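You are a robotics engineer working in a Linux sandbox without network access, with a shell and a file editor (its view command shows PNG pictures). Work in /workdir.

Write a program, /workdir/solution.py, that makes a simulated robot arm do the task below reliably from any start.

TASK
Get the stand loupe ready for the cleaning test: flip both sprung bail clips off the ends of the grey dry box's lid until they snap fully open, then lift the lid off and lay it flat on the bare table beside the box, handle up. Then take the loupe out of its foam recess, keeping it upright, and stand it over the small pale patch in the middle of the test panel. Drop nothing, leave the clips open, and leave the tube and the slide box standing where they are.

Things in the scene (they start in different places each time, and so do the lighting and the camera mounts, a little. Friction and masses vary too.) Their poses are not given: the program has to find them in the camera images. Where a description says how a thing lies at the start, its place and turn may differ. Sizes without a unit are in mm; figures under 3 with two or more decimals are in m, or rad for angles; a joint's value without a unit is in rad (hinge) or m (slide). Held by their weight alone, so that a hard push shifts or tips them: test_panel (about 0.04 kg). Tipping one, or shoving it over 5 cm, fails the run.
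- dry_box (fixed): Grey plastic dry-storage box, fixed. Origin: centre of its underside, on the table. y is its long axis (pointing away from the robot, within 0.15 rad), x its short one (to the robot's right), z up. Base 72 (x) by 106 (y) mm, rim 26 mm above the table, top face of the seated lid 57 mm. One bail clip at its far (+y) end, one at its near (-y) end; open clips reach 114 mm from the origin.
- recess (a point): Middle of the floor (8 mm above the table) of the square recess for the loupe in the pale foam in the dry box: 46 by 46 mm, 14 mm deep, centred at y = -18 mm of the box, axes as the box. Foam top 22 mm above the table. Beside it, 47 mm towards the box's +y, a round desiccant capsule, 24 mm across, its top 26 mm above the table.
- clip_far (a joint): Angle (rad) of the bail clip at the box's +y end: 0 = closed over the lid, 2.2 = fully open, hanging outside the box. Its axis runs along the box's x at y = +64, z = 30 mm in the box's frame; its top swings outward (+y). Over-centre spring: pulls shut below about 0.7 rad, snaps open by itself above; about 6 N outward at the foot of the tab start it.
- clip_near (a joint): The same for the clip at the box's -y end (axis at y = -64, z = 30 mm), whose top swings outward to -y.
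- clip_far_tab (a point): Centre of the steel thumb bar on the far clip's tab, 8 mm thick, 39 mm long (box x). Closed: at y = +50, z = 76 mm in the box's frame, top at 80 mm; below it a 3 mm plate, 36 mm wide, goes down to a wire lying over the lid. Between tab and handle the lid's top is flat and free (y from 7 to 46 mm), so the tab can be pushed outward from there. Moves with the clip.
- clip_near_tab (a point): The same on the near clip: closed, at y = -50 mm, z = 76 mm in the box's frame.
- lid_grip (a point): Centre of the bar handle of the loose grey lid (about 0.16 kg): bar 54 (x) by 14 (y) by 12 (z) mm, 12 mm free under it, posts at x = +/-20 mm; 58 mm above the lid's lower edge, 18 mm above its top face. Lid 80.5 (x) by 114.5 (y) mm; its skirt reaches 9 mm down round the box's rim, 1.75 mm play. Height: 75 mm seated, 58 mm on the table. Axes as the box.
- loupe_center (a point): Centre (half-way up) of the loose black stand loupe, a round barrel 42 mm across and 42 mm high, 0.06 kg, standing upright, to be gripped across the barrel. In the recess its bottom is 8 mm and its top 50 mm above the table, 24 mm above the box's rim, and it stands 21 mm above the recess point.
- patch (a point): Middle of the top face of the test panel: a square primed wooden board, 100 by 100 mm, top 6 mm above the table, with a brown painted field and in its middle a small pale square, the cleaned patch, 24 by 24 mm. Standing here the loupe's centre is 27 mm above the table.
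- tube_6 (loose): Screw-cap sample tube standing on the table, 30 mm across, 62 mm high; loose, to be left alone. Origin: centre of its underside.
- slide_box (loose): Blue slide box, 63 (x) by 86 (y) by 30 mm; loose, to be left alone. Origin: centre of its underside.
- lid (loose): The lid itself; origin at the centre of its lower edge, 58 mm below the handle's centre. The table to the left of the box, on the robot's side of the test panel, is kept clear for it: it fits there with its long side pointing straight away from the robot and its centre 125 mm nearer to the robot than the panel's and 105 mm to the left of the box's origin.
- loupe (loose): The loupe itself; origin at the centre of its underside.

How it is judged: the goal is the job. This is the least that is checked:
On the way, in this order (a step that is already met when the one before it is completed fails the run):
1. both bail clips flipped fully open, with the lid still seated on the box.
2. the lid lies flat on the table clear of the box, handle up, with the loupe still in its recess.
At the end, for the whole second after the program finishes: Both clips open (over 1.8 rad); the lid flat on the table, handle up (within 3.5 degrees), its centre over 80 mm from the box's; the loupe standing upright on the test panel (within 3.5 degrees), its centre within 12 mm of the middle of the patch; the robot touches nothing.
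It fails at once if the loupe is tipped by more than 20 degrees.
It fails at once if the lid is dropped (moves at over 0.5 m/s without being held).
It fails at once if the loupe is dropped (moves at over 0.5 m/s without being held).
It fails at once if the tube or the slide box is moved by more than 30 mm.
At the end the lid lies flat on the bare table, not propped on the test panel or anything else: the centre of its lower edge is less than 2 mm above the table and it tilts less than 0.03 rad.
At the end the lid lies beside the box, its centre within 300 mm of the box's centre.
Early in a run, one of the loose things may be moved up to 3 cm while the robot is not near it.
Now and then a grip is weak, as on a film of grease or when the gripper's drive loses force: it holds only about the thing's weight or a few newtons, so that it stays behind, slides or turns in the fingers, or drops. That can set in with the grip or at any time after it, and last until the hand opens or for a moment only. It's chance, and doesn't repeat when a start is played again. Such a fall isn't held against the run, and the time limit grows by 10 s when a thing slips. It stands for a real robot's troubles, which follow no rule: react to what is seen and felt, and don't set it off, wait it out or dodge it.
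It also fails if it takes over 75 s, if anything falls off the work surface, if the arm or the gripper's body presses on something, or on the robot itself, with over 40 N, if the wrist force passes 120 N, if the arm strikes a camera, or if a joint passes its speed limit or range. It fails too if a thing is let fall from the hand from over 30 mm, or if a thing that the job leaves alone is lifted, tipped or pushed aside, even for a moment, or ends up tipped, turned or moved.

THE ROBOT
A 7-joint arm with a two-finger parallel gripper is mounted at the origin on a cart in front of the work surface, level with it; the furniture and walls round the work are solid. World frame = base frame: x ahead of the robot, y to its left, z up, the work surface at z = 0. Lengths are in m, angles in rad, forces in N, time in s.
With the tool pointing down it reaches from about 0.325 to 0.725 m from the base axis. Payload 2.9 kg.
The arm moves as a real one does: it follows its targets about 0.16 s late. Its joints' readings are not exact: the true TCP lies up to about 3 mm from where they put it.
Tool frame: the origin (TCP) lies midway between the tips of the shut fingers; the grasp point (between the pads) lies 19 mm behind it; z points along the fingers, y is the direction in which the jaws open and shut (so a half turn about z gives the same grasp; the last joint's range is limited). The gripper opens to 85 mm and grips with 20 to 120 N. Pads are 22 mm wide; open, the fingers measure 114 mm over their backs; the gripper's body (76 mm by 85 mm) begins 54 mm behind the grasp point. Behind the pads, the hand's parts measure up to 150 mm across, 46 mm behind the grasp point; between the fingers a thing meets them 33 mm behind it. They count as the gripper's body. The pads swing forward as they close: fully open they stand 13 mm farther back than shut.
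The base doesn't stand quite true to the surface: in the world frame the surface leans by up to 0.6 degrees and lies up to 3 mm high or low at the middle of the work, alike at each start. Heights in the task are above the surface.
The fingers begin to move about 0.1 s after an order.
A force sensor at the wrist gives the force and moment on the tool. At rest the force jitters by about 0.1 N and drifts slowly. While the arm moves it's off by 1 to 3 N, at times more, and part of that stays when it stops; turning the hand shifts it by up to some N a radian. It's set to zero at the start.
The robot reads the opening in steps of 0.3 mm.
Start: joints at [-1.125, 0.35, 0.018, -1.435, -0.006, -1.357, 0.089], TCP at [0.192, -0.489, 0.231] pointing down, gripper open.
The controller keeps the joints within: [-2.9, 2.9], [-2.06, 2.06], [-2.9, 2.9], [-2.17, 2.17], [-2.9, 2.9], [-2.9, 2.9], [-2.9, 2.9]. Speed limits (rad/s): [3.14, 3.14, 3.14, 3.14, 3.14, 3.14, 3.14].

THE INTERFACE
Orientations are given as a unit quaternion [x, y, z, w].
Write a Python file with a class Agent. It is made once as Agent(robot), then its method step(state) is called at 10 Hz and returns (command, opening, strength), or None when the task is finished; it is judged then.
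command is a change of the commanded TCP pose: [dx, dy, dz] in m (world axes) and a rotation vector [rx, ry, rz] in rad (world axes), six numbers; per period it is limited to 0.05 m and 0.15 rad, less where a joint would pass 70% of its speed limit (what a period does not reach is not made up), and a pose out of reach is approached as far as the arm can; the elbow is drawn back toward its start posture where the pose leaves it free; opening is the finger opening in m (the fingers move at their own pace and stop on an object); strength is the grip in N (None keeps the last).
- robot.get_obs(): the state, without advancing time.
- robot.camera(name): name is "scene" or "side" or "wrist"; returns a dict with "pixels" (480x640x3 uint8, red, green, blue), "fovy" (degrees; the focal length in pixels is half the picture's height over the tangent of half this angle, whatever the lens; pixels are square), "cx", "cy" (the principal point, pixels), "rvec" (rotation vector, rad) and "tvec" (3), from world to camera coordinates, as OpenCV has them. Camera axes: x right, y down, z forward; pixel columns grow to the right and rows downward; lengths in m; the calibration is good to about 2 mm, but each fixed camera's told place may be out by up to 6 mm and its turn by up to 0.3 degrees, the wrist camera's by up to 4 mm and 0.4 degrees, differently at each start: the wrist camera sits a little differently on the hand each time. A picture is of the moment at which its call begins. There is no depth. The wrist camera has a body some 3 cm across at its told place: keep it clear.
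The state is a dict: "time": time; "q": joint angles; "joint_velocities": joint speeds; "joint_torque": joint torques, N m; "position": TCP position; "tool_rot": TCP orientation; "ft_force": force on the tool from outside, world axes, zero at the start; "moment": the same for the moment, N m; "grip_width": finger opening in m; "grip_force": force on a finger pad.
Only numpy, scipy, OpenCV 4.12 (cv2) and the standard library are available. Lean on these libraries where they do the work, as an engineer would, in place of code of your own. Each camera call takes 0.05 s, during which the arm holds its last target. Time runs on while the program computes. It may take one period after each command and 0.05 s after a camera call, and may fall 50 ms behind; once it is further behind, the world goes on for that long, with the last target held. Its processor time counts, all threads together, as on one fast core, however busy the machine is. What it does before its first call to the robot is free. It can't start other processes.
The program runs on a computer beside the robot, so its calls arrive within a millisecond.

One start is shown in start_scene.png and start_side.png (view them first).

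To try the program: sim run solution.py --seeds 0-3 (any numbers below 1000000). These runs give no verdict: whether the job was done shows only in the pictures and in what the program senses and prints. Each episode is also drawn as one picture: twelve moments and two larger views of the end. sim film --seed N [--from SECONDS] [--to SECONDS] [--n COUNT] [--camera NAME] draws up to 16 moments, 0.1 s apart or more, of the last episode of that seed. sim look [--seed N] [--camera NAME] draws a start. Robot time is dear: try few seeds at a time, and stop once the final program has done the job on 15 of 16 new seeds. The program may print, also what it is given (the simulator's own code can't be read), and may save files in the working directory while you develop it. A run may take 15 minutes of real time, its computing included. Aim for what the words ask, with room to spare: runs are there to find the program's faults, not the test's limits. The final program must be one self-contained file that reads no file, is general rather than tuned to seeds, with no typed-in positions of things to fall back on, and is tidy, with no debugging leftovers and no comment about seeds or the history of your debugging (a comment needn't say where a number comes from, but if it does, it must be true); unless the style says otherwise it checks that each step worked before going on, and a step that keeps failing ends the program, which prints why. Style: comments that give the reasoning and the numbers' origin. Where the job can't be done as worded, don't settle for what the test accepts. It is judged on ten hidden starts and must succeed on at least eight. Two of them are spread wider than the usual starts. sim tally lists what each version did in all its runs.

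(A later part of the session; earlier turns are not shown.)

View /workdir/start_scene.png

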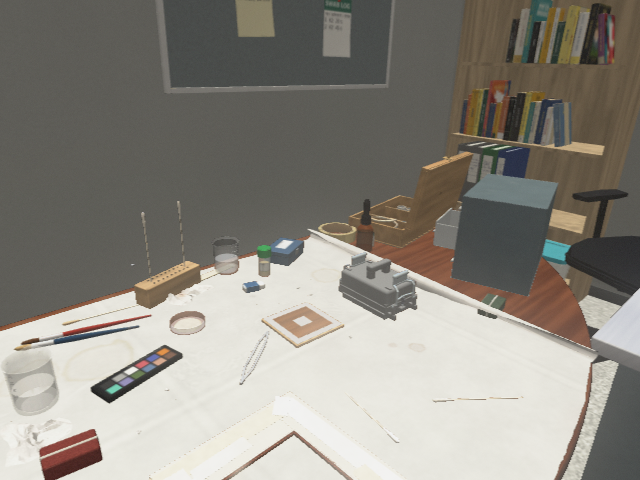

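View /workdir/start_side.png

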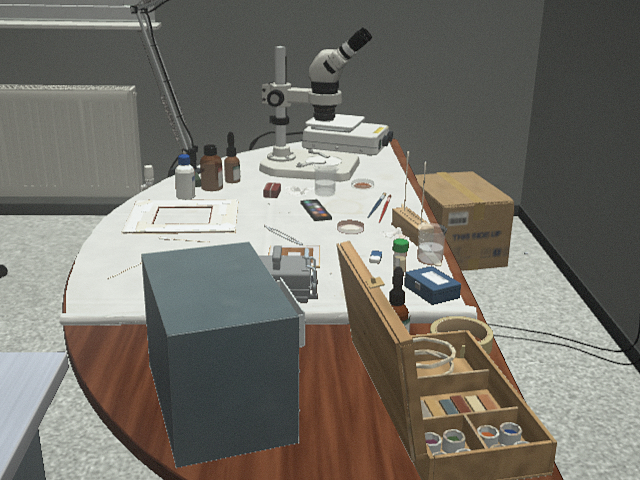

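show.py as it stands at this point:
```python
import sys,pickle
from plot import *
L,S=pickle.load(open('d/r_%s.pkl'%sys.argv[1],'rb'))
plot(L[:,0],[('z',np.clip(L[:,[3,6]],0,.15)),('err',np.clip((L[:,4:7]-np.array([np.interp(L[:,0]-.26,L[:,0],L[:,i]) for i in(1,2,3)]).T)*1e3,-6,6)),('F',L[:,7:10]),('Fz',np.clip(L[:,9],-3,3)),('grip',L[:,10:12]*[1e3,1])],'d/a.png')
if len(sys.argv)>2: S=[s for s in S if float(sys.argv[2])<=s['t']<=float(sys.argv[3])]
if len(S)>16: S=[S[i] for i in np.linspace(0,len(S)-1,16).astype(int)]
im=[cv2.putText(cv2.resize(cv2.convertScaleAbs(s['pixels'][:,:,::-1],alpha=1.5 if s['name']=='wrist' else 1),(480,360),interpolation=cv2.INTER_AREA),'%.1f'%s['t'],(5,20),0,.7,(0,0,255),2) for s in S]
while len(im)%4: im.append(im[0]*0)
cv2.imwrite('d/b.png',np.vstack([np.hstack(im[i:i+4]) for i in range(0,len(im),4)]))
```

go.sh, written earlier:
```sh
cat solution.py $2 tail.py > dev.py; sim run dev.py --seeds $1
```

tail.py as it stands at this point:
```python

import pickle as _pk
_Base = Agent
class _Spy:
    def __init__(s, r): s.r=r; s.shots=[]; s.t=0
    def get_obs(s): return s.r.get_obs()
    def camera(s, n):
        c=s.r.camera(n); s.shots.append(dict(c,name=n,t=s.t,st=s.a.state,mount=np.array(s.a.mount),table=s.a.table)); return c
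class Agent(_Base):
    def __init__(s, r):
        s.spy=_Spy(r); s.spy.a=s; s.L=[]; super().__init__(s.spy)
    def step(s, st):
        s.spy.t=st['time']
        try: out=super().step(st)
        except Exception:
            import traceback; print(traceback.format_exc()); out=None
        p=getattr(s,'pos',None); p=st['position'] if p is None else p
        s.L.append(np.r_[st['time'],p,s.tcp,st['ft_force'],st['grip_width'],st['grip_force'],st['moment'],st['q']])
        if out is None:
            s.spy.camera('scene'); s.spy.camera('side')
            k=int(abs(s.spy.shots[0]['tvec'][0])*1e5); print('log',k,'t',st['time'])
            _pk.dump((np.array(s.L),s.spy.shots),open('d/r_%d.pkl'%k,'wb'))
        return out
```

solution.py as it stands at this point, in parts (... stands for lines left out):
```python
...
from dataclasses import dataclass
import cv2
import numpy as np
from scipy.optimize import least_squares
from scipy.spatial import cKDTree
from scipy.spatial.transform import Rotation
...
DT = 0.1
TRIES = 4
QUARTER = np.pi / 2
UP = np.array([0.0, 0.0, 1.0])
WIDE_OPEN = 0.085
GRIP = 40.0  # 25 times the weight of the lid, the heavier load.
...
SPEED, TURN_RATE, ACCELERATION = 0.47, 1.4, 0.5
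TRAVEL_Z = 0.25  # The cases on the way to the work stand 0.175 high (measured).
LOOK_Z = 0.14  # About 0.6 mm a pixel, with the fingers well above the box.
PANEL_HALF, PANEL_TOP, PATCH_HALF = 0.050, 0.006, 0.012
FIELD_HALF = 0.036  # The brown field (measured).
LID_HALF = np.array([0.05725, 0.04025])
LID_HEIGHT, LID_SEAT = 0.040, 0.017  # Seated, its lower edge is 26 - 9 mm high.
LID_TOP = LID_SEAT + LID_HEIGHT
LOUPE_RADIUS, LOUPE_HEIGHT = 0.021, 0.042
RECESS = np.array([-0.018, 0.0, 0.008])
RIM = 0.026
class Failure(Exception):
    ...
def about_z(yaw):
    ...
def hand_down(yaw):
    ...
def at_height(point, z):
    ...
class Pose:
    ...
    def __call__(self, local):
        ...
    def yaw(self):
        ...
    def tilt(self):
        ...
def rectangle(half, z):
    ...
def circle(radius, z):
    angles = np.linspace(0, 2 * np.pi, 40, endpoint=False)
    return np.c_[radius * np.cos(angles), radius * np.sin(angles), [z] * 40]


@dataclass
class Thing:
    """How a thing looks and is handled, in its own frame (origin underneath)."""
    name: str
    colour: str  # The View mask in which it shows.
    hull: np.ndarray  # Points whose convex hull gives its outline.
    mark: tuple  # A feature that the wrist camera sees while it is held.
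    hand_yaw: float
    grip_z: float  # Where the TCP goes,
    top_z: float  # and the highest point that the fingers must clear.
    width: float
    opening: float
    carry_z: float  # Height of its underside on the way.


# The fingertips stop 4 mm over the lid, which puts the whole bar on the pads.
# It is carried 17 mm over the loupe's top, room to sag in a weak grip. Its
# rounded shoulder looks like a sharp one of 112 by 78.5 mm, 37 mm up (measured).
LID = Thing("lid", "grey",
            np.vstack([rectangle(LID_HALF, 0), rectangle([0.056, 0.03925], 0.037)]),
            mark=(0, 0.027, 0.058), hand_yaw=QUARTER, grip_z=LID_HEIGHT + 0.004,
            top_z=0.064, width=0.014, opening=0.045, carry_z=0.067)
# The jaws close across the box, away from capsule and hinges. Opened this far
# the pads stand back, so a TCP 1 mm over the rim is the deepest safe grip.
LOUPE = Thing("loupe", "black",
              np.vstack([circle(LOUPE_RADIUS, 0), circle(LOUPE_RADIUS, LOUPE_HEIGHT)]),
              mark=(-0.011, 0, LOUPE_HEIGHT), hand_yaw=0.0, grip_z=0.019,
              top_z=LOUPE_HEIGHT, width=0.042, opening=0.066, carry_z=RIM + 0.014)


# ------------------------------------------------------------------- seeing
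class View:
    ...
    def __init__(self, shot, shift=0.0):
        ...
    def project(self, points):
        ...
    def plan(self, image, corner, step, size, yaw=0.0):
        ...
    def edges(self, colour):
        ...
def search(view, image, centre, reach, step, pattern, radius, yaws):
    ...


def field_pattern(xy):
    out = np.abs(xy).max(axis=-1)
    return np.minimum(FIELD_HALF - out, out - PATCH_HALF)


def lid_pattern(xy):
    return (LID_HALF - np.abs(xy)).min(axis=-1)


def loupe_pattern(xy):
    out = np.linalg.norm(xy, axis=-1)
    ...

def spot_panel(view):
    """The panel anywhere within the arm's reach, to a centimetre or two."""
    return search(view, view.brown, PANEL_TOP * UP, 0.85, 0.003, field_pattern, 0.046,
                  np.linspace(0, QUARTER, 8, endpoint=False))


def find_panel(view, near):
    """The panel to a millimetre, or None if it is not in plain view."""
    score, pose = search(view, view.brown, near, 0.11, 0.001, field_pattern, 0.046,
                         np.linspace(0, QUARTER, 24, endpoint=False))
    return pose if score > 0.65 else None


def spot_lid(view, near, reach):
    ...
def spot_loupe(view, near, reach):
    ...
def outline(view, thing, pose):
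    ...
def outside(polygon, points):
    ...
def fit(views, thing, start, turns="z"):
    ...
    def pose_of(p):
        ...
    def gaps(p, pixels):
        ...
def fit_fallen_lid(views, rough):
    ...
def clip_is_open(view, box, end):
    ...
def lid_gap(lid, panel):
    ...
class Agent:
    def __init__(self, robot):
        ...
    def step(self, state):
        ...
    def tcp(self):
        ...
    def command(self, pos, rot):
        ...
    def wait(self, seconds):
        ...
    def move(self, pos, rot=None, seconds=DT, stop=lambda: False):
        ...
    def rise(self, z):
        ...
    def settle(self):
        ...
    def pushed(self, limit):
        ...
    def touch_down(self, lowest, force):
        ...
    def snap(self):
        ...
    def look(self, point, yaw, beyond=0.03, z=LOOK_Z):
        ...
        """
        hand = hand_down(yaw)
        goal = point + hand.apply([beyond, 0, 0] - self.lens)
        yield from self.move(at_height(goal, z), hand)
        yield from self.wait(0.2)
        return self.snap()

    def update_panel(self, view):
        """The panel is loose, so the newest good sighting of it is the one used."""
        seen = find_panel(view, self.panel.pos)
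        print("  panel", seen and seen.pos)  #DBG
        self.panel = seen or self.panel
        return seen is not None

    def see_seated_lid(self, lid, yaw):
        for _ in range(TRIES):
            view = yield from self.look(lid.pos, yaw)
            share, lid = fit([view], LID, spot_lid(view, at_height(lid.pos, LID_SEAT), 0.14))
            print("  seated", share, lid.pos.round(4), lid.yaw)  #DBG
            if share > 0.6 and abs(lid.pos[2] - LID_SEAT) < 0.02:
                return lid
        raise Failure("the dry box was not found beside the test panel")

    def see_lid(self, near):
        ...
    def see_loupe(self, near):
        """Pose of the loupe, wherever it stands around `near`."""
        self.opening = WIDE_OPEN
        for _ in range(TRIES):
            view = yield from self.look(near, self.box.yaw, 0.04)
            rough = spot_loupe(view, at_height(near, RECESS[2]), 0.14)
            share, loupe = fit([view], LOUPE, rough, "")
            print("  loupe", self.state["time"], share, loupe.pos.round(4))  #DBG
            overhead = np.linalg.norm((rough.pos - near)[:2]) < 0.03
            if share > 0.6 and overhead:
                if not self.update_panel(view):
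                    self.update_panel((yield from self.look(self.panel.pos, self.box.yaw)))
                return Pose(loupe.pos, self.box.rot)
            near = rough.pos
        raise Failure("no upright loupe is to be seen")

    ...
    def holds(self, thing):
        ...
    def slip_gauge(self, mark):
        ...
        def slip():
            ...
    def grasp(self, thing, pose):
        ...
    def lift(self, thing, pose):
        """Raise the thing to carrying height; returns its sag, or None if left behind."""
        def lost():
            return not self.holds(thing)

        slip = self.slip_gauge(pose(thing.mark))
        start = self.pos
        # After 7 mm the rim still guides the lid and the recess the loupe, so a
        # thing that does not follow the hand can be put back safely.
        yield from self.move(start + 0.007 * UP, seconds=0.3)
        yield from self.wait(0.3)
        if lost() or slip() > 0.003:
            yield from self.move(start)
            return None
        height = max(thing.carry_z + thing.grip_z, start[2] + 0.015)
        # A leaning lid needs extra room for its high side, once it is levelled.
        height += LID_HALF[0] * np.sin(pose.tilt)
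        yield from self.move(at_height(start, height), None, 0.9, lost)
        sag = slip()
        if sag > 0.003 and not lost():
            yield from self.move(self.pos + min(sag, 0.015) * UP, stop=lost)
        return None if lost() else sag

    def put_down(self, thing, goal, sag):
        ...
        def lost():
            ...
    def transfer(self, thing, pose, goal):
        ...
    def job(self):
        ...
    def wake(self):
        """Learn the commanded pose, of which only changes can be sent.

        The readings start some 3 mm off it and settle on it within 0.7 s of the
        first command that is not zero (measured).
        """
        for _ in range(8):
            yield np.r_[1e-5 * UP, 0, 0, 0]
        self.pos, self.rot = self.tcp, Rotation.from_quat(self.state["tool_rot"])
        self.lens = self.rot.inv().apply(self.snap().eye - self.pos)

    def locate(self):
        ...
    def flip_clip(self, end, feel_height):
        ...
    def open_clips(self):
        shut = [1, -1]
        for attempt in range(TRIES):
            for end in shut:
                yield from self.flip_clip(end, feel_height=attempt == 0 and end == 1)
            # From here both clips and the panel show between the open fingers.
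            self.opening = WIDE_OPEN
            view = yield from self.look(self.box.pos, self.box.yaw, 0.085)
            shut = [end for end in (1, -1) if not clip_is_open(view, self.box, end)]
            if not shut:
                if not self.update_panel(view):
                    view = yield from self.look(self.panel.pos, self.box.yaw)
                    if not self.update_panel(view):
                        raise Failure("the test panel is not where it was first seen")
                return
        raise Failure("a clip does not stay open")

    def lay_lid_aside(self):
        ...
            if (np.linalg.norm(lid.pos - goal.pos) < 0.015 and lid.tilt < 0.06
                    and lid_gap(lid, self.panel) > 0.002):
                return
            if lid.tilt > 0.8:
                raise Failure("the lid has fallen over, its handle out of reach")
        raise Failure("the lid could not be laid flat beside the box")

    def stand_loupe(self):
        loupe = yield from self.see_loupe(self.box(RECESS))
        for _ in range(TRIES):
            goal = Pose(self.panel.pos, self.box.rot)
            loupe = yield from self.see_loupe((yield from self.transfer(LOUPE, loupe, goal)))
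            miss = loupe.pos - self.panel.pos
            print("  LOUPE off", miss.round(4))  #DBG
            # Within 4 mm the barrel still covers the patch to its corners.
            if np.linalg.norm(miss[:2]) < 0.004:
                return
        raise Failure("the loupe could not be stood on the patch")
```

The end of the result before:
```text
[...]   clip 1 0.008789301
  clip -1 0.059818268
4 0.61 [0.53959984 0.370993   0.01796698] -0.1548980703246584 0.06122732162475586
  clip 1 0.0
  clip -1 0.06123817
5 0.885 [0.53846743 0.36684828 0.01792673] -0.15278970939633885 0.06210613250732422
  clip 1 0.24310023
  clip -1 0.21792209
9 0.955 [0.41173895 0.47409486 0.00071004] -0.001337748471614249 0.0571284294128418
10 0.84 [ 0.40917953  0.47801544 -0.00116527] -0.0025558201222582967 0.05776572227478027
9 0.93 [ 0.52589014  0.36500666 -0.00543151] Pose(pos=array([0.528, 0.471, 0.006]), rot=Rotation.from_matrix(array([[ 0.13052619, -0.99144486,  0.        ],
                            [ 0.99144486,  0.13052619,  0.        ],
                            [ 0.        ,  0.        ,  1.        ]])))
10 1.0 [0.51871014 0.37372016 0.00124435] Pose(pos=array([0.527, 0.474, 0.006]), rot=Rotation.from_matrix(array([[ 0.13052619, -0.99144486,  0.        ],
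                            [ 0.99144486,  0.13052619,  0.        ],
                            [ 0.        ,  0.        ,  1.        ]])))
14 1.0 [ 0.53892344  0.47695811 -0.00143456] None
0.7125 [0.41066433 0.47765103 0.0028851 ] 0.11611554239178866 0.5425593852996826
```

```bash
cd /workdir; cat > cal.py <<'E'
from solution import *
import pickle
L,S=pickle.load(open('d/r_63632.pkl','rb'))
obs=[]
for k in (4,8,9,10,12):
  v=View(S[k]);p=find_panel(v,np.array([.52,.48,.006]))
  if p is None: continue
  p.rot=about_z((p.yaw+.78)%QUARTER-.78)
  for h,i in((.012,0),(.036,1)):
    px=v.project(p(rectangle(h,0))).astype(np.float32)
    for j,q in enumerate(px):
      if 8<q[0]<632 and 8<q[1]<470:
        q=cv2.cornerSubPix(v.brown,q.reshape(1,1,2).copy(),(5,5),(-1,-1),(3,30,.01)).ravel();obs.append((k,i,j,q))
def res(x,dist):
  o=[]
  for k,i,j,q in obs:
    c=S[k];Rm=Rotation.from_rotvec(c['rvec']);P=x[:3]+about_z(x[3]).apply(rectangle([.012,x[4]][i],0)[j])
    X=Rotation.from_rotvec(x[8:11]).apply(Rm.apply(P)+c['tvec']+x[5:8]);u=X[:2]/X[2];u=u*(1+dist*x[11]*u@u)
    o+=list(u*240/np.tan(np.radians(c['fovy'])/2)+[c['cx'],c['cy']]-q)
  return np.r_[o,x[5:8]/.003,x[8:11]/.005]
for d in(0,1):
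  r=least_squares(res,np.r_[.527,.474,.006,-.13,.036,np.zeros(7)],args=(d,),loss='soft_l1',x_scale='jac');print(r.x.round(4),r.fun.std(),len(obs))
E
python3 cal.py
```

```text
[ 5.301e-01  4.736e-01  4.000e-03 -9.780e-02  3.580e-02 -4.000e-04
  2.900e-03  8.000e-04 -2.000e-04 -2.300e-03  4.000e-04  0.000e+00] 0.5683057427031726 39
[ 5.301e-01  4.735e-01  3.500e-03 -9.770e-02  3.570e-02 -3.000e-04
  2.900e-03  8.000e-04 -9.000e-04 -2.500e-03  4.000e-04  7.900e-03] 0.534294215838313 39
```

```bash
cd /workdir; python3 - <<'E'
s=open('solution.py').read()
s=s.replace("rectangle([0.056, 0.03925], 0.037)","rectangle(LID_HALF, 0.036)").replace("""room to sag in a weak grip. Its
# rounded shoulder looks like a sharp one of 112 by 78.5 mm, 37 mm up (measured).""","room to sag in a weak grip.")
s=s.replace("# The fingertips stop 4 mm","# Both things have rounded shoulders: their outlines fit those of sharp-edged\n# bodies 4 mm lower (measured).\n#\n# The fingertips stop 4 mm")
s=s.replace("circle(LOUPE_RADIUS, LOUPE_HEIGHT)]","circle(LOUPE_RADIUS, 0.038)]").replace("share > 0.6 and abs(lid.pos[2] - LID_SEAT)","share > 0.45 and abs(lid.pos[2] - LID_SEAT)")
open('solution.py','w').write(s)
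E
sh go.sh 0-3
```

```text
seed 0: ran (48.4 s)
  peaks (forces smoothed over 0.04 s; joint_speed as a share of its limit): {'wrist_N': 10.85, 'joint_speed': 0.44}
  printed:
      spot 0.9325094819068909 [0.521 0.488 0.006]
      seated 0.68 [0.5393 0.3683 0.0132] -0.15341915427148053
      seated 0.8 [0.5362 0.3719 0.0132] -0.15455589871536263
      mount [ 0.0034 -0.0003 -0.0038] box [0.5396 0.3717 0.    ] recess [0.5218 0.3744 0.008 ]
      table -0.0028700398822853954
      clip 1 0.3282045
      clip -1 0.4156155
      panel [0.53  0.477 0.006]
      slip 25.9 1.0 (10, 30) 42.07143545150757 0.013068
      slip 26.8 1.0 (10, 30) 42.063440680503845 0.013068
      down 0.04649202151271197 0.044 [ 0.0002 -0.0022  0.0025]
      lid 33.55 0.95 [ 0.3997  0.4754 -0.0008] 7.814000260074116e-05
      LID off [-0.0003 -0.0013 -0.0008] 0.01989017350146366
      loupe 35.2 1.0 [0.5206 0.3745 0.0058]
      panel [0.53  0.476 0.006]
      slip 39.9 0.98 (9, 30) 40.276386252371594 0.039798
      slip 40.9 0.97 (10, 30) 40.27830294566229 0.039798
      down 0.024907414472282598 0.025 [-0.     -0.0018 -0.0001]
      loupe 46.3 1.0 [0.5301 0.4751 0.0045]
      panel None
      panel None
      LOUPE off [ 0.0001 -0.0009 -0.0015]
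    Done: clips open, lid on the table, loupe on the patch.
    log 446 t 46.95
seed 1: ran (50.6 s)
  peaks (forces smoothed over 0.04 s; joint_speed as a share of its limit): {'wrist_N': 11.37, 'joint_speed': 0.45}
  printed:
      spot 0.9512532353401184 [0.509 0.497 0.006]
      seated 0.75 [0.47   0.323  0.0135] 0.12597075508035263
      seated 0.81 [0.4709 0.3289 0.0128] 0.12573460487012297
      mount [ 0.002   0.0037 -0.0039] box [0.4733 0.3256 0.    ] recess [0.4554 0.3233 0.008 ]
      table -0.0027570863182916003
      clip 1 0.23097026
      clip -1 0.35096174
      panel [0.535 0.484 0.006]
      slip 26.1 1.0 (10, 30) 42.07444489002228 0.013068
      slip 27.0 1.0 (10, 30) 42.06206023693085 0.013068
      down 0.04642663804074924 0.044 [ 0.0008 -0.0025  0.0024]
      lid 33.65 0.945 [ 0.4042  0.4296 -0.0008] 0.0015933946105462005
      LID off [-0.0008 -0.001  -0.0008] 0.024338477475036535
      loupe 35.2 1.0 [0.4536 0.3232 0.0023]
      panel None
      panel [0.533 0.483 0.006]
      slip 42.0 1.0 (10, 30) 40.29767428175546 0.040095
      slip 43.0 0.99 (10, 30) 40.299454528139904 0.040095
      down 0.02108736441747275 0.025 [-0.0002 -0.0017 -0.0039]
      loupe 49.15 1.0 [0.5336 0.4821 0.002 ]
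      panel [0.533 0.483 0.006]
      LOUPE off [ 0.0006 -0.0009 -0.004 ]
    Done: clips open, lid on the table, loupe on the patch.
    log 446 t 49.15
seed 2: ran (47.85 s)
  peaks (forces smoothed over 0.04 s; joint_speed as a share of its limit): {'wrist_N': 10.65, 'joint_speed': 0.44}
  printed:
      spot 0.9574375152587891 [0.476 0.5   0.006]
      seated 0.68 [0.4618 0.3608 0.0121] -0.13646461270628285
      seated 0.805 [0.4573 0.3644 0.0119] -0.1358824000423302
      mount [ 0.004  -0.0011 -0.005 ] box [0.4614 0.365  0.    ] recess [0.4436 0.3674 0.008 ]
      table -0.0028967551382917053
      clip 1 0.30414778
      clip -1 0.42568833
      panel [0.471 0.482 0.006]
      slip 25.9 1.0 (10, 30) 41.80424988269806 0.013068
      slip 26.8 1.0 (10, 30) 41.82742416858673 0.013068
      down 0.04640660085234158 0.044 [ 0.0002 -0.0022  0.0024]
      lid 33.55 0.945 [ 0.3406  0.4688 -0.0011] -0.0032428596981145933
      LID off [-0.0004 -0.0011 -0.0011] 0.019789671190807434
      loupe 35.2 1.0 [0.4427 0.3674 0.0059]
      panel [0.471 0.481 0.006]
      slip 39.9 0.96 (8, 30) 40.33081635450287 0.039798
      slip 40.9 0.96 (10, 30) 40.33399617191151 0.039798
      down 0.025221282163246 0.025 [ 0.0001 -0.0021  0.0002]
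      loupe 46.4 1.0 [0.4713 0.4798 0.0056]
      panel [0.469 0.48  0.006]
      LOUPE off [ 0.0023 -0.0002 -0.0004]
    Done: clips open, lid on the table, loupe on the patch.
    log 446 t 46.4
seed 3: ran (48.9 s)
  peaks (forces smoothed over 0.04 s; joint_speed as a share of its limit): {'wrist_N': 10.22, 'joint_speed': 0.43}
  printed:
      spot 0.9233901500701904 [0.506 0.491 0.006]
      seated 0.75 [0.525  0.3697 0.0135] 0.0523070258716781
      seated 0.785 [0.5205 0.3709 0.0132] 0.05277284230299158
      mount [ 0.0029 -0.0014 -0.0037] box [0.5233 0.3725 0.    ] recess [0.5053 0.3715 0.008 ]
      table -0.0029129457418572355
      clip 1 0.36238402
      clip -1 0.43758547
      panel [0.525 0.488 0.006]
      slip 25.9 1.0 (10, 30) 41.89339220523834 0.013068
      slip 26.9 1.0 (10, 30) 41.89563453197479 0.013068
      down 0.046391798582086745 0.044 [ 0.0002 -0.0022  0.0024]
      lid 33.65 0.94 [ 3.965e-01  4.761e-01 -2.000e-04] -0.0003418173821945236
      LID off [ 0.0015 -0.0013 -0.0002] 0.018276185437932968
      loupe 35.3 1.0 [0.5053 0.3714 0.0057]
      panel [0.526 0.487 0.006]
      slip 40.0 0.98 (9, 30) 14.086547099577729 0.040689
      slip 41.0 0.99 (10, 30) 14.083439686219208 0.040689
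      down 0.021669734982265626 0.025 [ 0.0003 -0.0019 -0.0033]
      loupe 46.8 1.0 [0.527  0.4879 0.0053]
      panel None
      panel None
      LOUPE off [ 0.001   0.0009 -0.0007]
    Done: clips open, lid on the table, loupe on the patch.
    log 446 t 47.45
seed 0 drawn, picture: /workdir/pics/film_12_0.png
seed 1 drawn, picture: /workdir/pics/film_12_1.png
seed 2 drawn, picture: /workdir/pics/film_12_2.png
seed 3 drawn, picture: /workdir/pics/film_12_3.png
4 run
```

```bash
cd /workdir; sed -i "s/s.spy.shots\[0\]\['tvec'\]/s.spy.shots[1]['tvec']/" tail.py; python3 show.py 446 20 50; python3 -c "
import pickle,numpy as np,cv2
np.set_printoptions(precision=4,suppress=True,linewidth=170)
L,S=pickle.load(open('d/r_446.pkl','rb'));print(L[(L[:,0]>38)&(L[:,0]<40.5),:12])"
```

View /workdir/d/b.png

```text
[[38.05    0.5053  0.3714  0.0247  0.5053  0.369   0.0268 -0.0149 -0.0517 -0.1418  0.0659  0.    ]
 [38.15    0.5053  0.3714  0.0247  0.5053  0.369   0.0267 -0.0752 -0.0048 -0.152   0.0659  0.    ]
 [38.25    0.5053  0.3714  0.0247  0.5052  0.3689  0.0265 -0.1029 -0.1591 -0.0056  0.0659  0.    ]
 [38.35    0.5053  0.3714  0.0247  0.5052  0.3689  0.0263 -0.1241 -0.0717 -0.2109  0.0659  0.    ]
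 [38.45    0.5053  0.3714  0.0247  0.5051  0.3689  0.0261 -0.1403 -0.1501 -0.1522  0.0659  0.    ]
 [38.55    0.5053  0.3714  0.0247  0.5051  0.3688  0.0259  0.009  -0.3075 -0.0612  0.0659  0.    ]
 [38.65    0.5053  0.3714  0.0247  0.505   0.3688  0.0258 -0.0635 -0.2805 -0.112   0.0659  0.    ]
 [38.75    0.5053  0.3714  0.0247  0.505   0.3687  0.0256  0.0008 -0.1461 -0.2456  0.0659  0.    ]
 [38.85    0.5053  0.3714  0.0247  0.5049  0.3687  0.0255  0.092  -0.1973 -0.311   0.0659  0.    ]
 [38.95    0.5053  0.3714  0.0247  0.5051  0.3688  0.0261 -0.3315 -0.0745 -0.1177  0.0529  0.    ]
 [39.05    0.5053  0.3714  0.0247  0.5054  0.369   0.0271 -0.0628  0.3765  1.7341  0.0398 40.3383]
 [39.15    0.5053  0.3714  0.0247  0.5058  0.3695  0.0269 -0.0369 -0.0718 -0.467   0.0398 40.3265]
 [39.25    0.5053  0.3714  0.0247  0.5058  0.3695  0.027  -0.06    0.0429 -0.5525  0.0398 39.6329]
 [39.35    0.5053  0.3714  0.0262  0.506   0.3697  0.0273  0.1549 -0.0396 -0.607   0.0407 14.7723]
 [39.5     0.5053  0.3714  0.0303  0.5058  0.3695  0.0274 -0.0284  0.1792 -0.8862  0.0407 14.0964]
 [39.6     0.5053  0.3714  0.0317  0.5056  0.3693  0.0284 -0.2132 -0.0034 -0.9381  0.0407 14.0866]
 [39.7     0.5053  0.3714  0.0317  0.5049  0.3687  0.0305 -0.2779 -0.0613 -0.5079  0.0407 14.0858]
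 [39.8     0.5053  0.3714  0.0317  0.5044  0.3683  0.0321 -0.2922 -0.23   -0.6008  0.0407 14.0864]
 [39.9     0.5053  0.3714  0.0317  0.5041  0.368   0.0328 -0.3192 -0.1004 -0.7126  0.0407 14.0867]
 [40.      0.5053  0.3714  0.032   0.504   0.368   0.033  -0.3824 -0.0967 -0.653   0.0407 14.0865]
 [40.15    0.5053  0.3714  0.0338  0.5048  0.3686  0.0338 -0.2352 -0.2404 -0.8011  0.0407 14.0836]
 [40.25    0.5053  0.3714  0.0375  0.505   0.3688  0.0344 -0.2961 -0.0243 -0.8775  0.0407 14.0838]
 [40.35    0.5053  0.3714  0.0425  0.5051  0.3689  0.0359 -0.2631 -0.2095 -1.1923  0.0407 14.0839]
 [40.45    0.5053  0.3714  0.0482  0.5052  0.369   0.0388  0.0412 -0.1648 -0.9293  0.0407 14.0837]]
```

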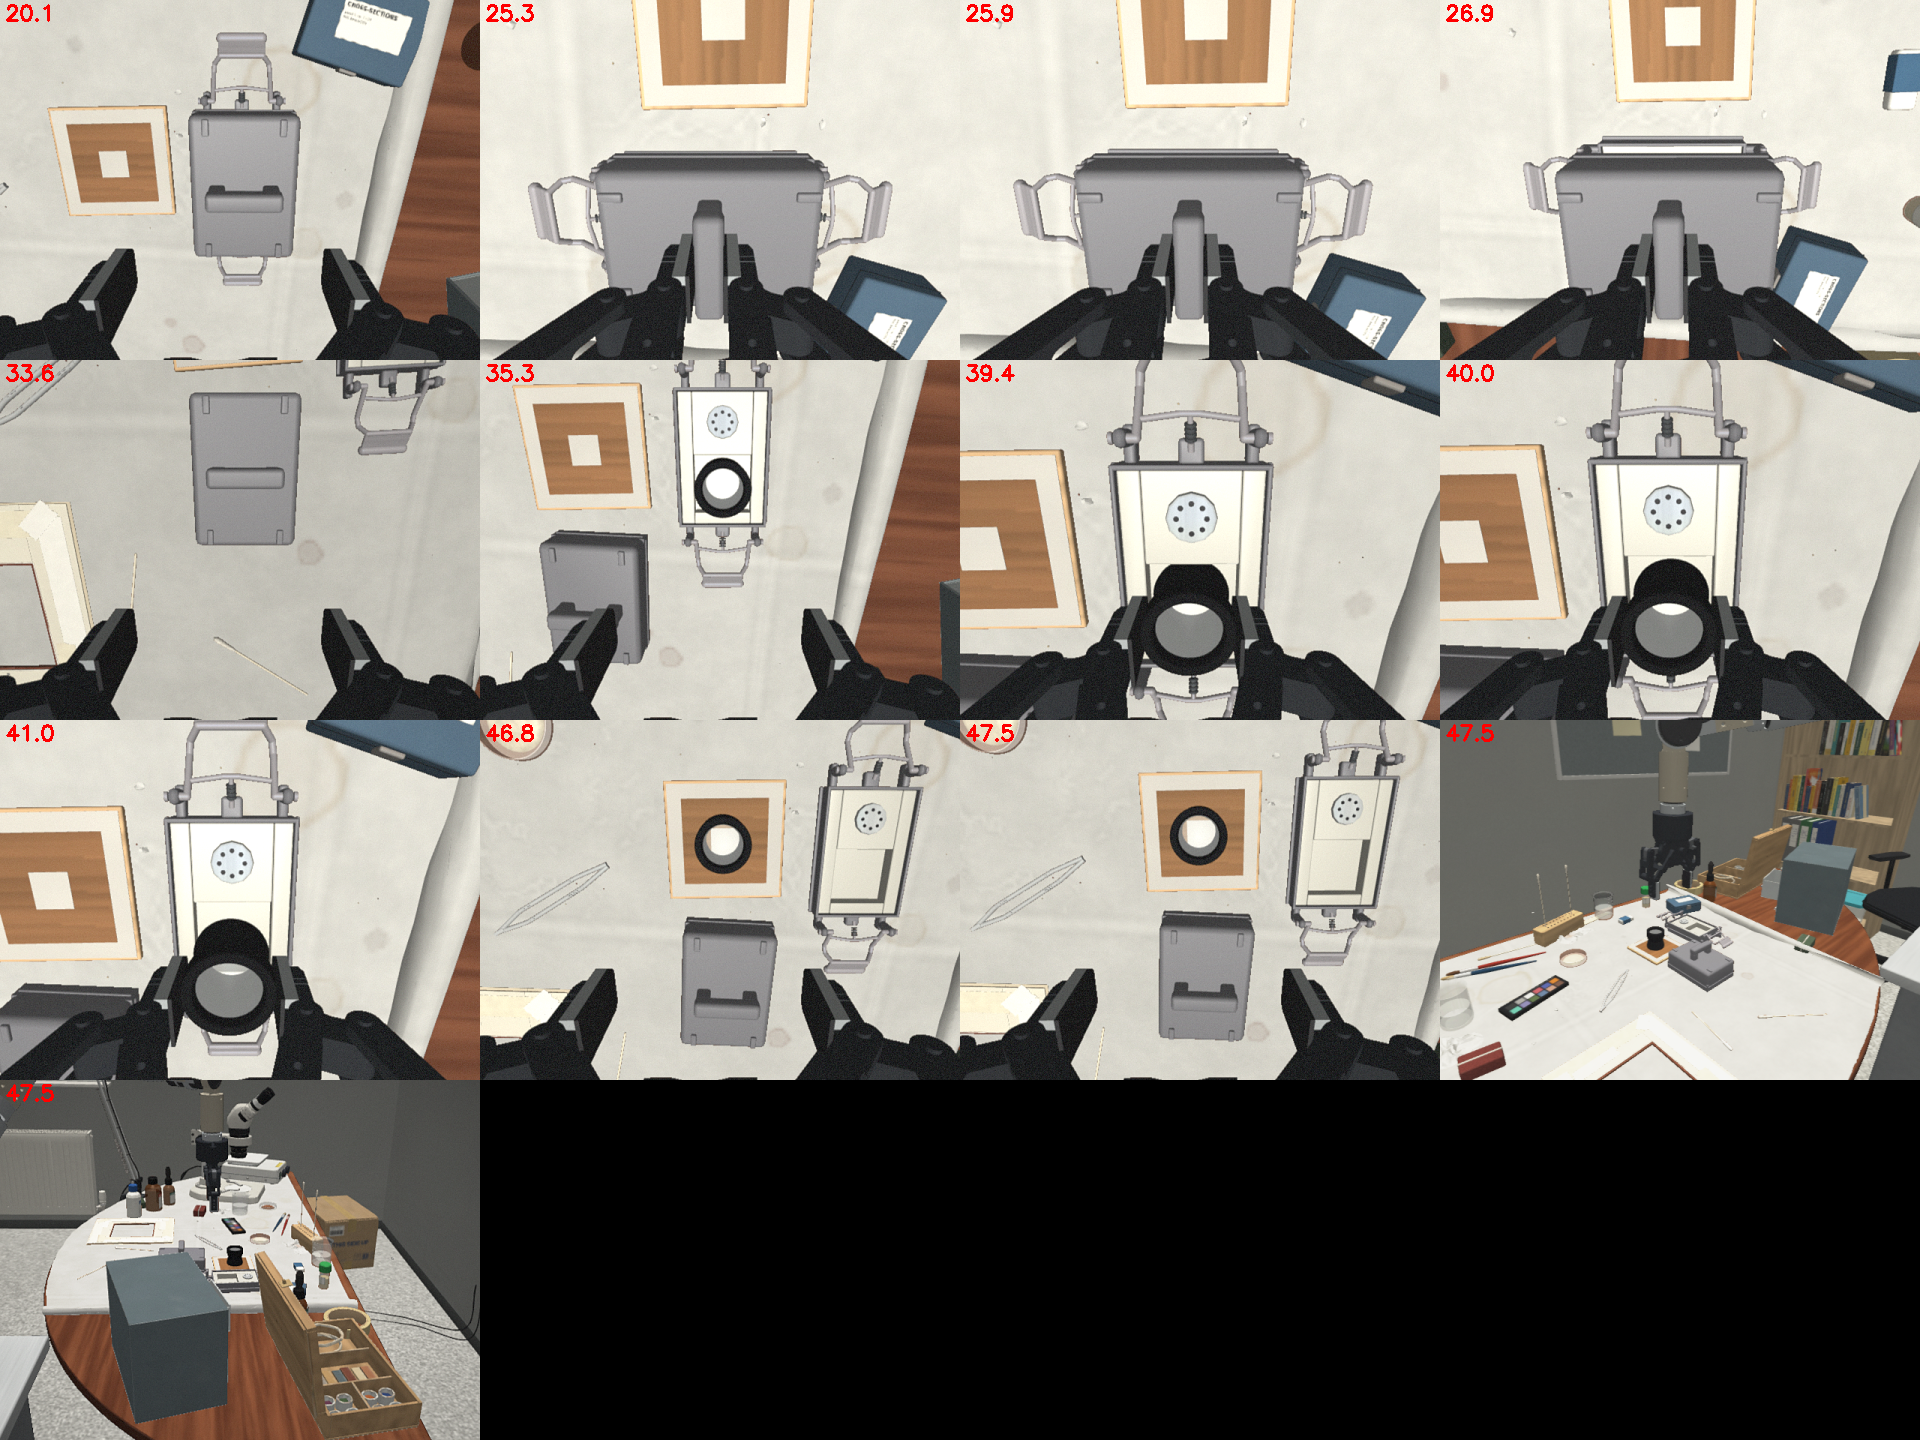

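```bash
cd /workdir; python3 - <<'E'
s=open('solution.py').read()
def rep(a,b):
    global s
    assert s.count(a)==1,a
    s=s.replace(a,b)
rep('''        first command that is not zero (measured).
        """
        for _ in range(8):
            yield np.r_[1e-5 * UP, 0, 0, 0]
''','''        first real move (measured).
        """
        yield np.r_[0.003 * UP, 0, 0, 0]
        yield from self.wait(0.8)
''')
rep('''def lid_pattern''','''def covered_field_pattern(xy):
    """The field round the loupe, whose top looks a fifth larger, being nearer."""
    return np.minimum(field_pattern(xy), np.linalg.norm(xy, axis=-1) - 1.2 * LOUPE_RADIUS)


def lid_pattern''')
rep("def find_panel(view, near):","def find_panel(view, near, pattern):")
rep("near, 0.11, 0.001, field_pattern","near, 0.11, 0.001, pattern")
rep("def update_panel(self, view):","def update_panel(self, view, pattern=field_pattern):")
rep("find_panel(view, self.panel.pos)","find_panel(view, self.panel.pos, pattern)")
rep('''    def see_seated_lid''','''    def see_panel(self, view):
        """Update the panel from `view`, or else from a look of its own."""
        if not self.update_panel(view):
            view = yield from self.look(self.panel.pos, self.box.yaw)
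            if not self.update_panel(view):
                raise Failure("the test panel is not where it was last seen")

    def see_seated_lid''')
rep('''                if not self.update_panel(view):
                    view = yield from self.look(self.panel.pos, self.box.yaw)
                    if not self.update_panel(view):
                        raise Failure("the test panel is not where it was first seen")
''','''                yield from self.see_panel(view)
''')
rep('''                if not self.update_panel(view):
                    self.update_panel((yield from self.look(self.panel.pos, self.box.yaw)))
                return Pose(loupe.pos, self.box.rot)
''','''                # Height from apparent size is only good to 6 mm (measured), but
                # that tells whether it stands low or on top of the box.
                level = RECESS[2] if loupe.pos[2] < 0.014 else RIM
                return Pose(at_height(loupe.pos, level), self.box.rot), view
''')
rep('"""Pose of the loupe, wherever it stands around `near`."""','"""Pose of the loupe, wherever it stands around `near`, and the view of it."""')
a=s.index("    def stand_loupe")
s=s[:a]+'''    def stand_loupe(self):
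        loupe, view = yield from self.see_loupe(self.box(RECESS))
        yield from self.see_panel(view)
        for _ in range(TRIES):
            place = yield from self.transfer(LOUPE, loupe, Pose(self.panel.pos, self.box.rot))
            loupe, view = yield from self.see_loupe(place)
            self.update_panel(view, covered_field_pattern)
            miss = np.linalg.norm((loupe.pos - self.panel.pos)[:2])
            print("  LOUPE off", (loupe.pos - self.panel.pos).round(4))  #DBG
            # Within 4 mm the barrel covers the patch to its corners. Another try
            # takes 11 s of the 75, so late on it is enough to be on the patch.
            if miss < (0.004 if self.state["time"] < 62 else 0.010):
                return
        raise Failure("the loupe could not be stood on the patch")
'''
rep('''        yield from self.move(at_height(start, height), None, 0.9, lost)
''','''        caught = self.pushed(25)  # Sliding off the rim takes under 10 N (measured).
        yield from self.move(at_height(start, height), None, 0.9, lambda: lost() or caught())
        if caught():
            yield from self.move(start)
            return None
''')
open('solution.py','w').write(s)
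E
cat > inj.py <<'E'

_A0 = Agent
class Agent(_A0):
    todo = None; hold = 0; cur = None
    def put_down(s, thing, goal, sag):
        if s.todo is None:
            r=np.random.default_rng(int(s.box.pos[0]*1e6)); s.todo={'lid':r.uniform(.05,.9),'loupe':r.uniform(.1,1)}
        s.cur=(thing,s.pos.copy(),goal.pos)
        out = yield from super().put_down(thing, goal, sag)
        s.cur=None
        return out
    def step(s, st):
        out=super().step(st)
        if out and s.cur and s.cur[0].name in s.todo:
            th,a,b=s.cur
            if np.linalg.norm((s.pos-a)[:2])/np.linalg.norm((b-a)[:2])>s.todo[th.name]:
                print('INJECT',th.name,s.todo.pop(th.name),st['time']); s.hold=3; s.w=th.width+.003
        if out and s.hold:
            s.hold-=1; out=(out[0],s.w,out[2])
        return out
E
sh go.sh 4-7 inj.py | grep -v "seated\|spot\|clip 1\|clip -1"
```

```text
seed 4: ran (57.6 s)
  peaks (forces smoothed over 0.04 s; joint_speed as a share of its limit): {'wrist_N': 13.79, 'joint_speed': 0.44}
  printed:
      mount [ 0.0006  0.0005 -0.008 ] box [0.5261 0.3216 0.    ] recess [0.5083 0.324  0.008 ]
      table -0.002670198173053792
      panel [0.549 0.429 0.006]
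      slip 25.6 1.0 (10, 30) 41.10412001609802 0.013068
      slip 26.5 1.0 (10, 30) 41.16435706615448 0.013068
    INJECT lid 0.8946311477386324 27.55
      down 0.03968256332496639 0.044 [-0.0002 -0.0001 -0.0044]
    The lid did not stay in the fingers; looking for it.
      lid 33.55 0.94 [3.654e-01 4.259e-01 4.000e-04] 0.14675286950117078
      LID off [-0.0536 -0.0007  0.0004] 0.06305328327953297
      slip 38.5 1.0 (10, 30) 41.194353103637695 0.013068
      slip 39.4 1.0 (10, 30) 41.201961636543274 0.013068
      down 0.04372945891812309 0.044 [ 0.0002 -0.0003 -0.0003]
      lid 45.55 0.95 [ 0.4186  0.4267 -0.0007] 0.003708259052914426
      LID off [-0.0004  0.0001 -0.0007] 0.016823347341009043
      loupe 47.1 1.0 [0.5069 0.324  0.0043]
      panel [0.55  0.429 0.006]
      slip 50.6 0.98 (10, 30) 40.30598748475313 0.039798
      slip 51.5 0.94 (10, 30) 40.313680849503726 0.039798
    INJECT loupe 0.29511267639524263 52.0
    The loupe did not stay in the fingers; looking for it.
      loupe 54.7 0.375 [0.532  0.3991 0.012 ]
      loupe 55.25 0.395 [0.5332 0.399  0.0119]
      loupe 55.7 0.355 [0.533  0.3988 0.0122]
      loupe 56.15 0.395 [0.532  0.399  0.0124]
    Stopped: no upright loupe is to be seen.
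    log 66188 t 56.15
seed 5: ran (77.13 s, 0.33 s of it while the program computed)
  peaks (forces smoothed over 0.04 s; joint_speed as a share of its limit): {'wrist_N': 17.15, 'joint_speed': 0.47}
  printed:
      mount [-0.0007 -0.0027 -0.0056] box [0.4735 0.2884 0.    ] recess [0.4555 0.2898 0.008 ]
      table -0.0025478707139609327
      panel None
      panel [0.495 0.506 0.006]
      slip 27.3 1.0 (10, 30) 41.32459223270416 0.013068
      slip 28.2 1.0 (10, 30) 41.32525384426117 0.013068
    INJECT lid 0.16749659541676226 28.7
    The lid did not stay in the fingers; looking for it.
      lid 32.6 0.395 [0.4343 0.3189 0.0329] -0.09976889577674714
      fallen 33.55 0.69 [0.4395 0.3068 0.0286] [-0.09857872 -0.1590162  -0.49416969]
      LID off [ 0.0745 -0.0866  0.0286] 0.09354180255254302
      slip 38.5 1.0 (10, 30) 41.076738238334656 0.013068
      slip 39.4 1.0 (10, 30) 41.07804000377655 0.013068
      down 0.044886300518013254 0.044 [-0.0001 -0.      0.0009]
      lid 45.975 0.94 [ 0.3654  0.3947 -0.0014] -0.0010448029551118716
      LID off [ 0.0004  0.0012 -0.0014] 0.029225100743074772
      loupe 47.525 1.0 [0.4518 0.2925 0.0046]
      panel None
      panel [0.494 0.505 0.006]
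      slip 53.6 0.99 (11, 17) 10.969835501164198 0.040689
    The loupe did not stay in the fingers; looking for it.
      loupe 56.325 1.0 [0.4528 0.2923 0.0049]
      panel None
      LOUPE off [-0.0412 -0.2127  0.002 ]
      slip 59.9 0.99 (11, 30) 40.43457596530061 0.039798
      slip 60.9 0.88 (9, 30) 40.60363184675225 0.039798
    INJECT loupe 0.9523843381711142 62.225
    The loupe did not stay in the fingers; looking for it.
      loupe 65.525 1.0 [0.5069 0.5464 0.0028]
      loupe 66.475 1.0 [0.5059 0.5455 0.0029]
      panel None
      LOUPE off [0.0119 0.0405 0.002 ]
      slip 70.0 0.99 (9, 30) 40.28143305215053 0.039798
      slip 70.9 0.99 (9, 30) 40.290367745328695 0.039798
      down 0.02781194386526991 0.025 [0.0003 0.0002 0.0028]
      loupe 75.675 1.0 [0.495  0.5077 0.0061]
      panel [0.494 0.506 0.006]
      LOUPE off [0.001  0.0017 0.002 ]
    Done: clips open, lid on the table, loupe on the patch.
    log 68204 t 75.675
seed 6: ran (52.2 s)
  peaks (forces smoothed over 0.04 s; joint_speed as a share of its limit): {'wrist_N': 9.34, 'joint_speed': 0.45}
  printed:
      mount [-0.      0.0002 -0.0018] box [0.4442 0.3685 0.    ] recess [0.4262 0.3693 0.008 ]
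      table -0.0028547342271012174
      panel [0.519 0.499 0.006]
      slip 25.6 0.99 (10, 30) 41.38499200344086 0.013068
      slip 26.5 1.0 (10, 30) 41.577234864234924 0.013068
    INJECT lid 0.7438641261892646 27.25
    The lid did not stay in the fingers; looking for it.
      lid 31.25 0.92 [ 0.3948  0.4732 -0.0007] 0.4284755173029962
      LID off [ 0.0058 -0.0003 -0.0007] 0.007805428062953257
      loupe 32.7 1.0 [0.4252 0.3692 0.0058]
      panel None
      panel [0.517 0.498 0.006]
      slip 38.2 0.96 (6, 30) 40.29340148437768 0.039798
    The loupe did not stay in the fingers; looking for it.
      loupe 41.0 1.0 [0.4269 0.3713 0.0054]
      panel None
      LOUPE off [-0.0901 -0.1267  0.002 ]
      slip 44.6 0.94 (7, 30) 40.30218580621295 0.040095
      slip 45.5 0.96 (10, 30) 40.29743109131232 0.040095
    INJECT loupe 0.34510404548502766 46.1
    The loupe did not stay in the fingers; looking for it.
      loupe 48.9 0.385 [0.4629 0.4327 0.0065]
      loupe 49.85 0.415 [0.4656 0.4334 0.0205]
      loupe 50.4 0.4 [0.4653 0.4332 0.0197]
      loupe 50.75 0.395 [0.4653 0.4331 0.0198]
    Stopped: no upright loupe is to be seen.
    log 67803 t 50.75
seed 7: ran (33.69 s, 0.34 s of it while the program computed)
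  peaks (forces smoothed over 0.04 s; joint_speed as a share of its limit): {'wrist_N': 11.37, 'joint_speed': 0.44}
  printed:
      mount [ 0.002  -0.0013  0.0025] box [0.4377 0.3034 0.    ] recess [0.4198 0.305  0.008 ]
      table -0.002629074456549592
      panel [0.533 0.456 0.006]
      slip 24.9 1.0 (10, 30) 41.54568135738373 0.013068
      slip 25.9 1.0 (10, 30) 41.56212329864502 0.013068
    INJECT lid 0.3048477762317584 26.35
    The lid did not stay in the fingers; looking for it.
      lid 30.25 0.65 [0.3954 0.4693 0.0219] 0.14348802180142828
      fallen 31.9 0.6074999999999999 [0.3963 0.4614 0.0152] [ 0.14977976 -0.00422282 -0.95218256]
      LID off [-0.0067  0.053   0.0152] 0.0271448895327831
    Stopped: the lid has fallen over, its handle out of reach.
    log 65170 t 31.9
seed 4 drawn, picture: /workdir/pics/film_16_4.png
seed 5 drawn, picture: /workdir/pics/film_16_5.png
seed 6 drawn, picture: /workdir/pics/film_16_6.png
seed 7 drawn, picture: /workdir/pics/film_16_7.png
4 run
```

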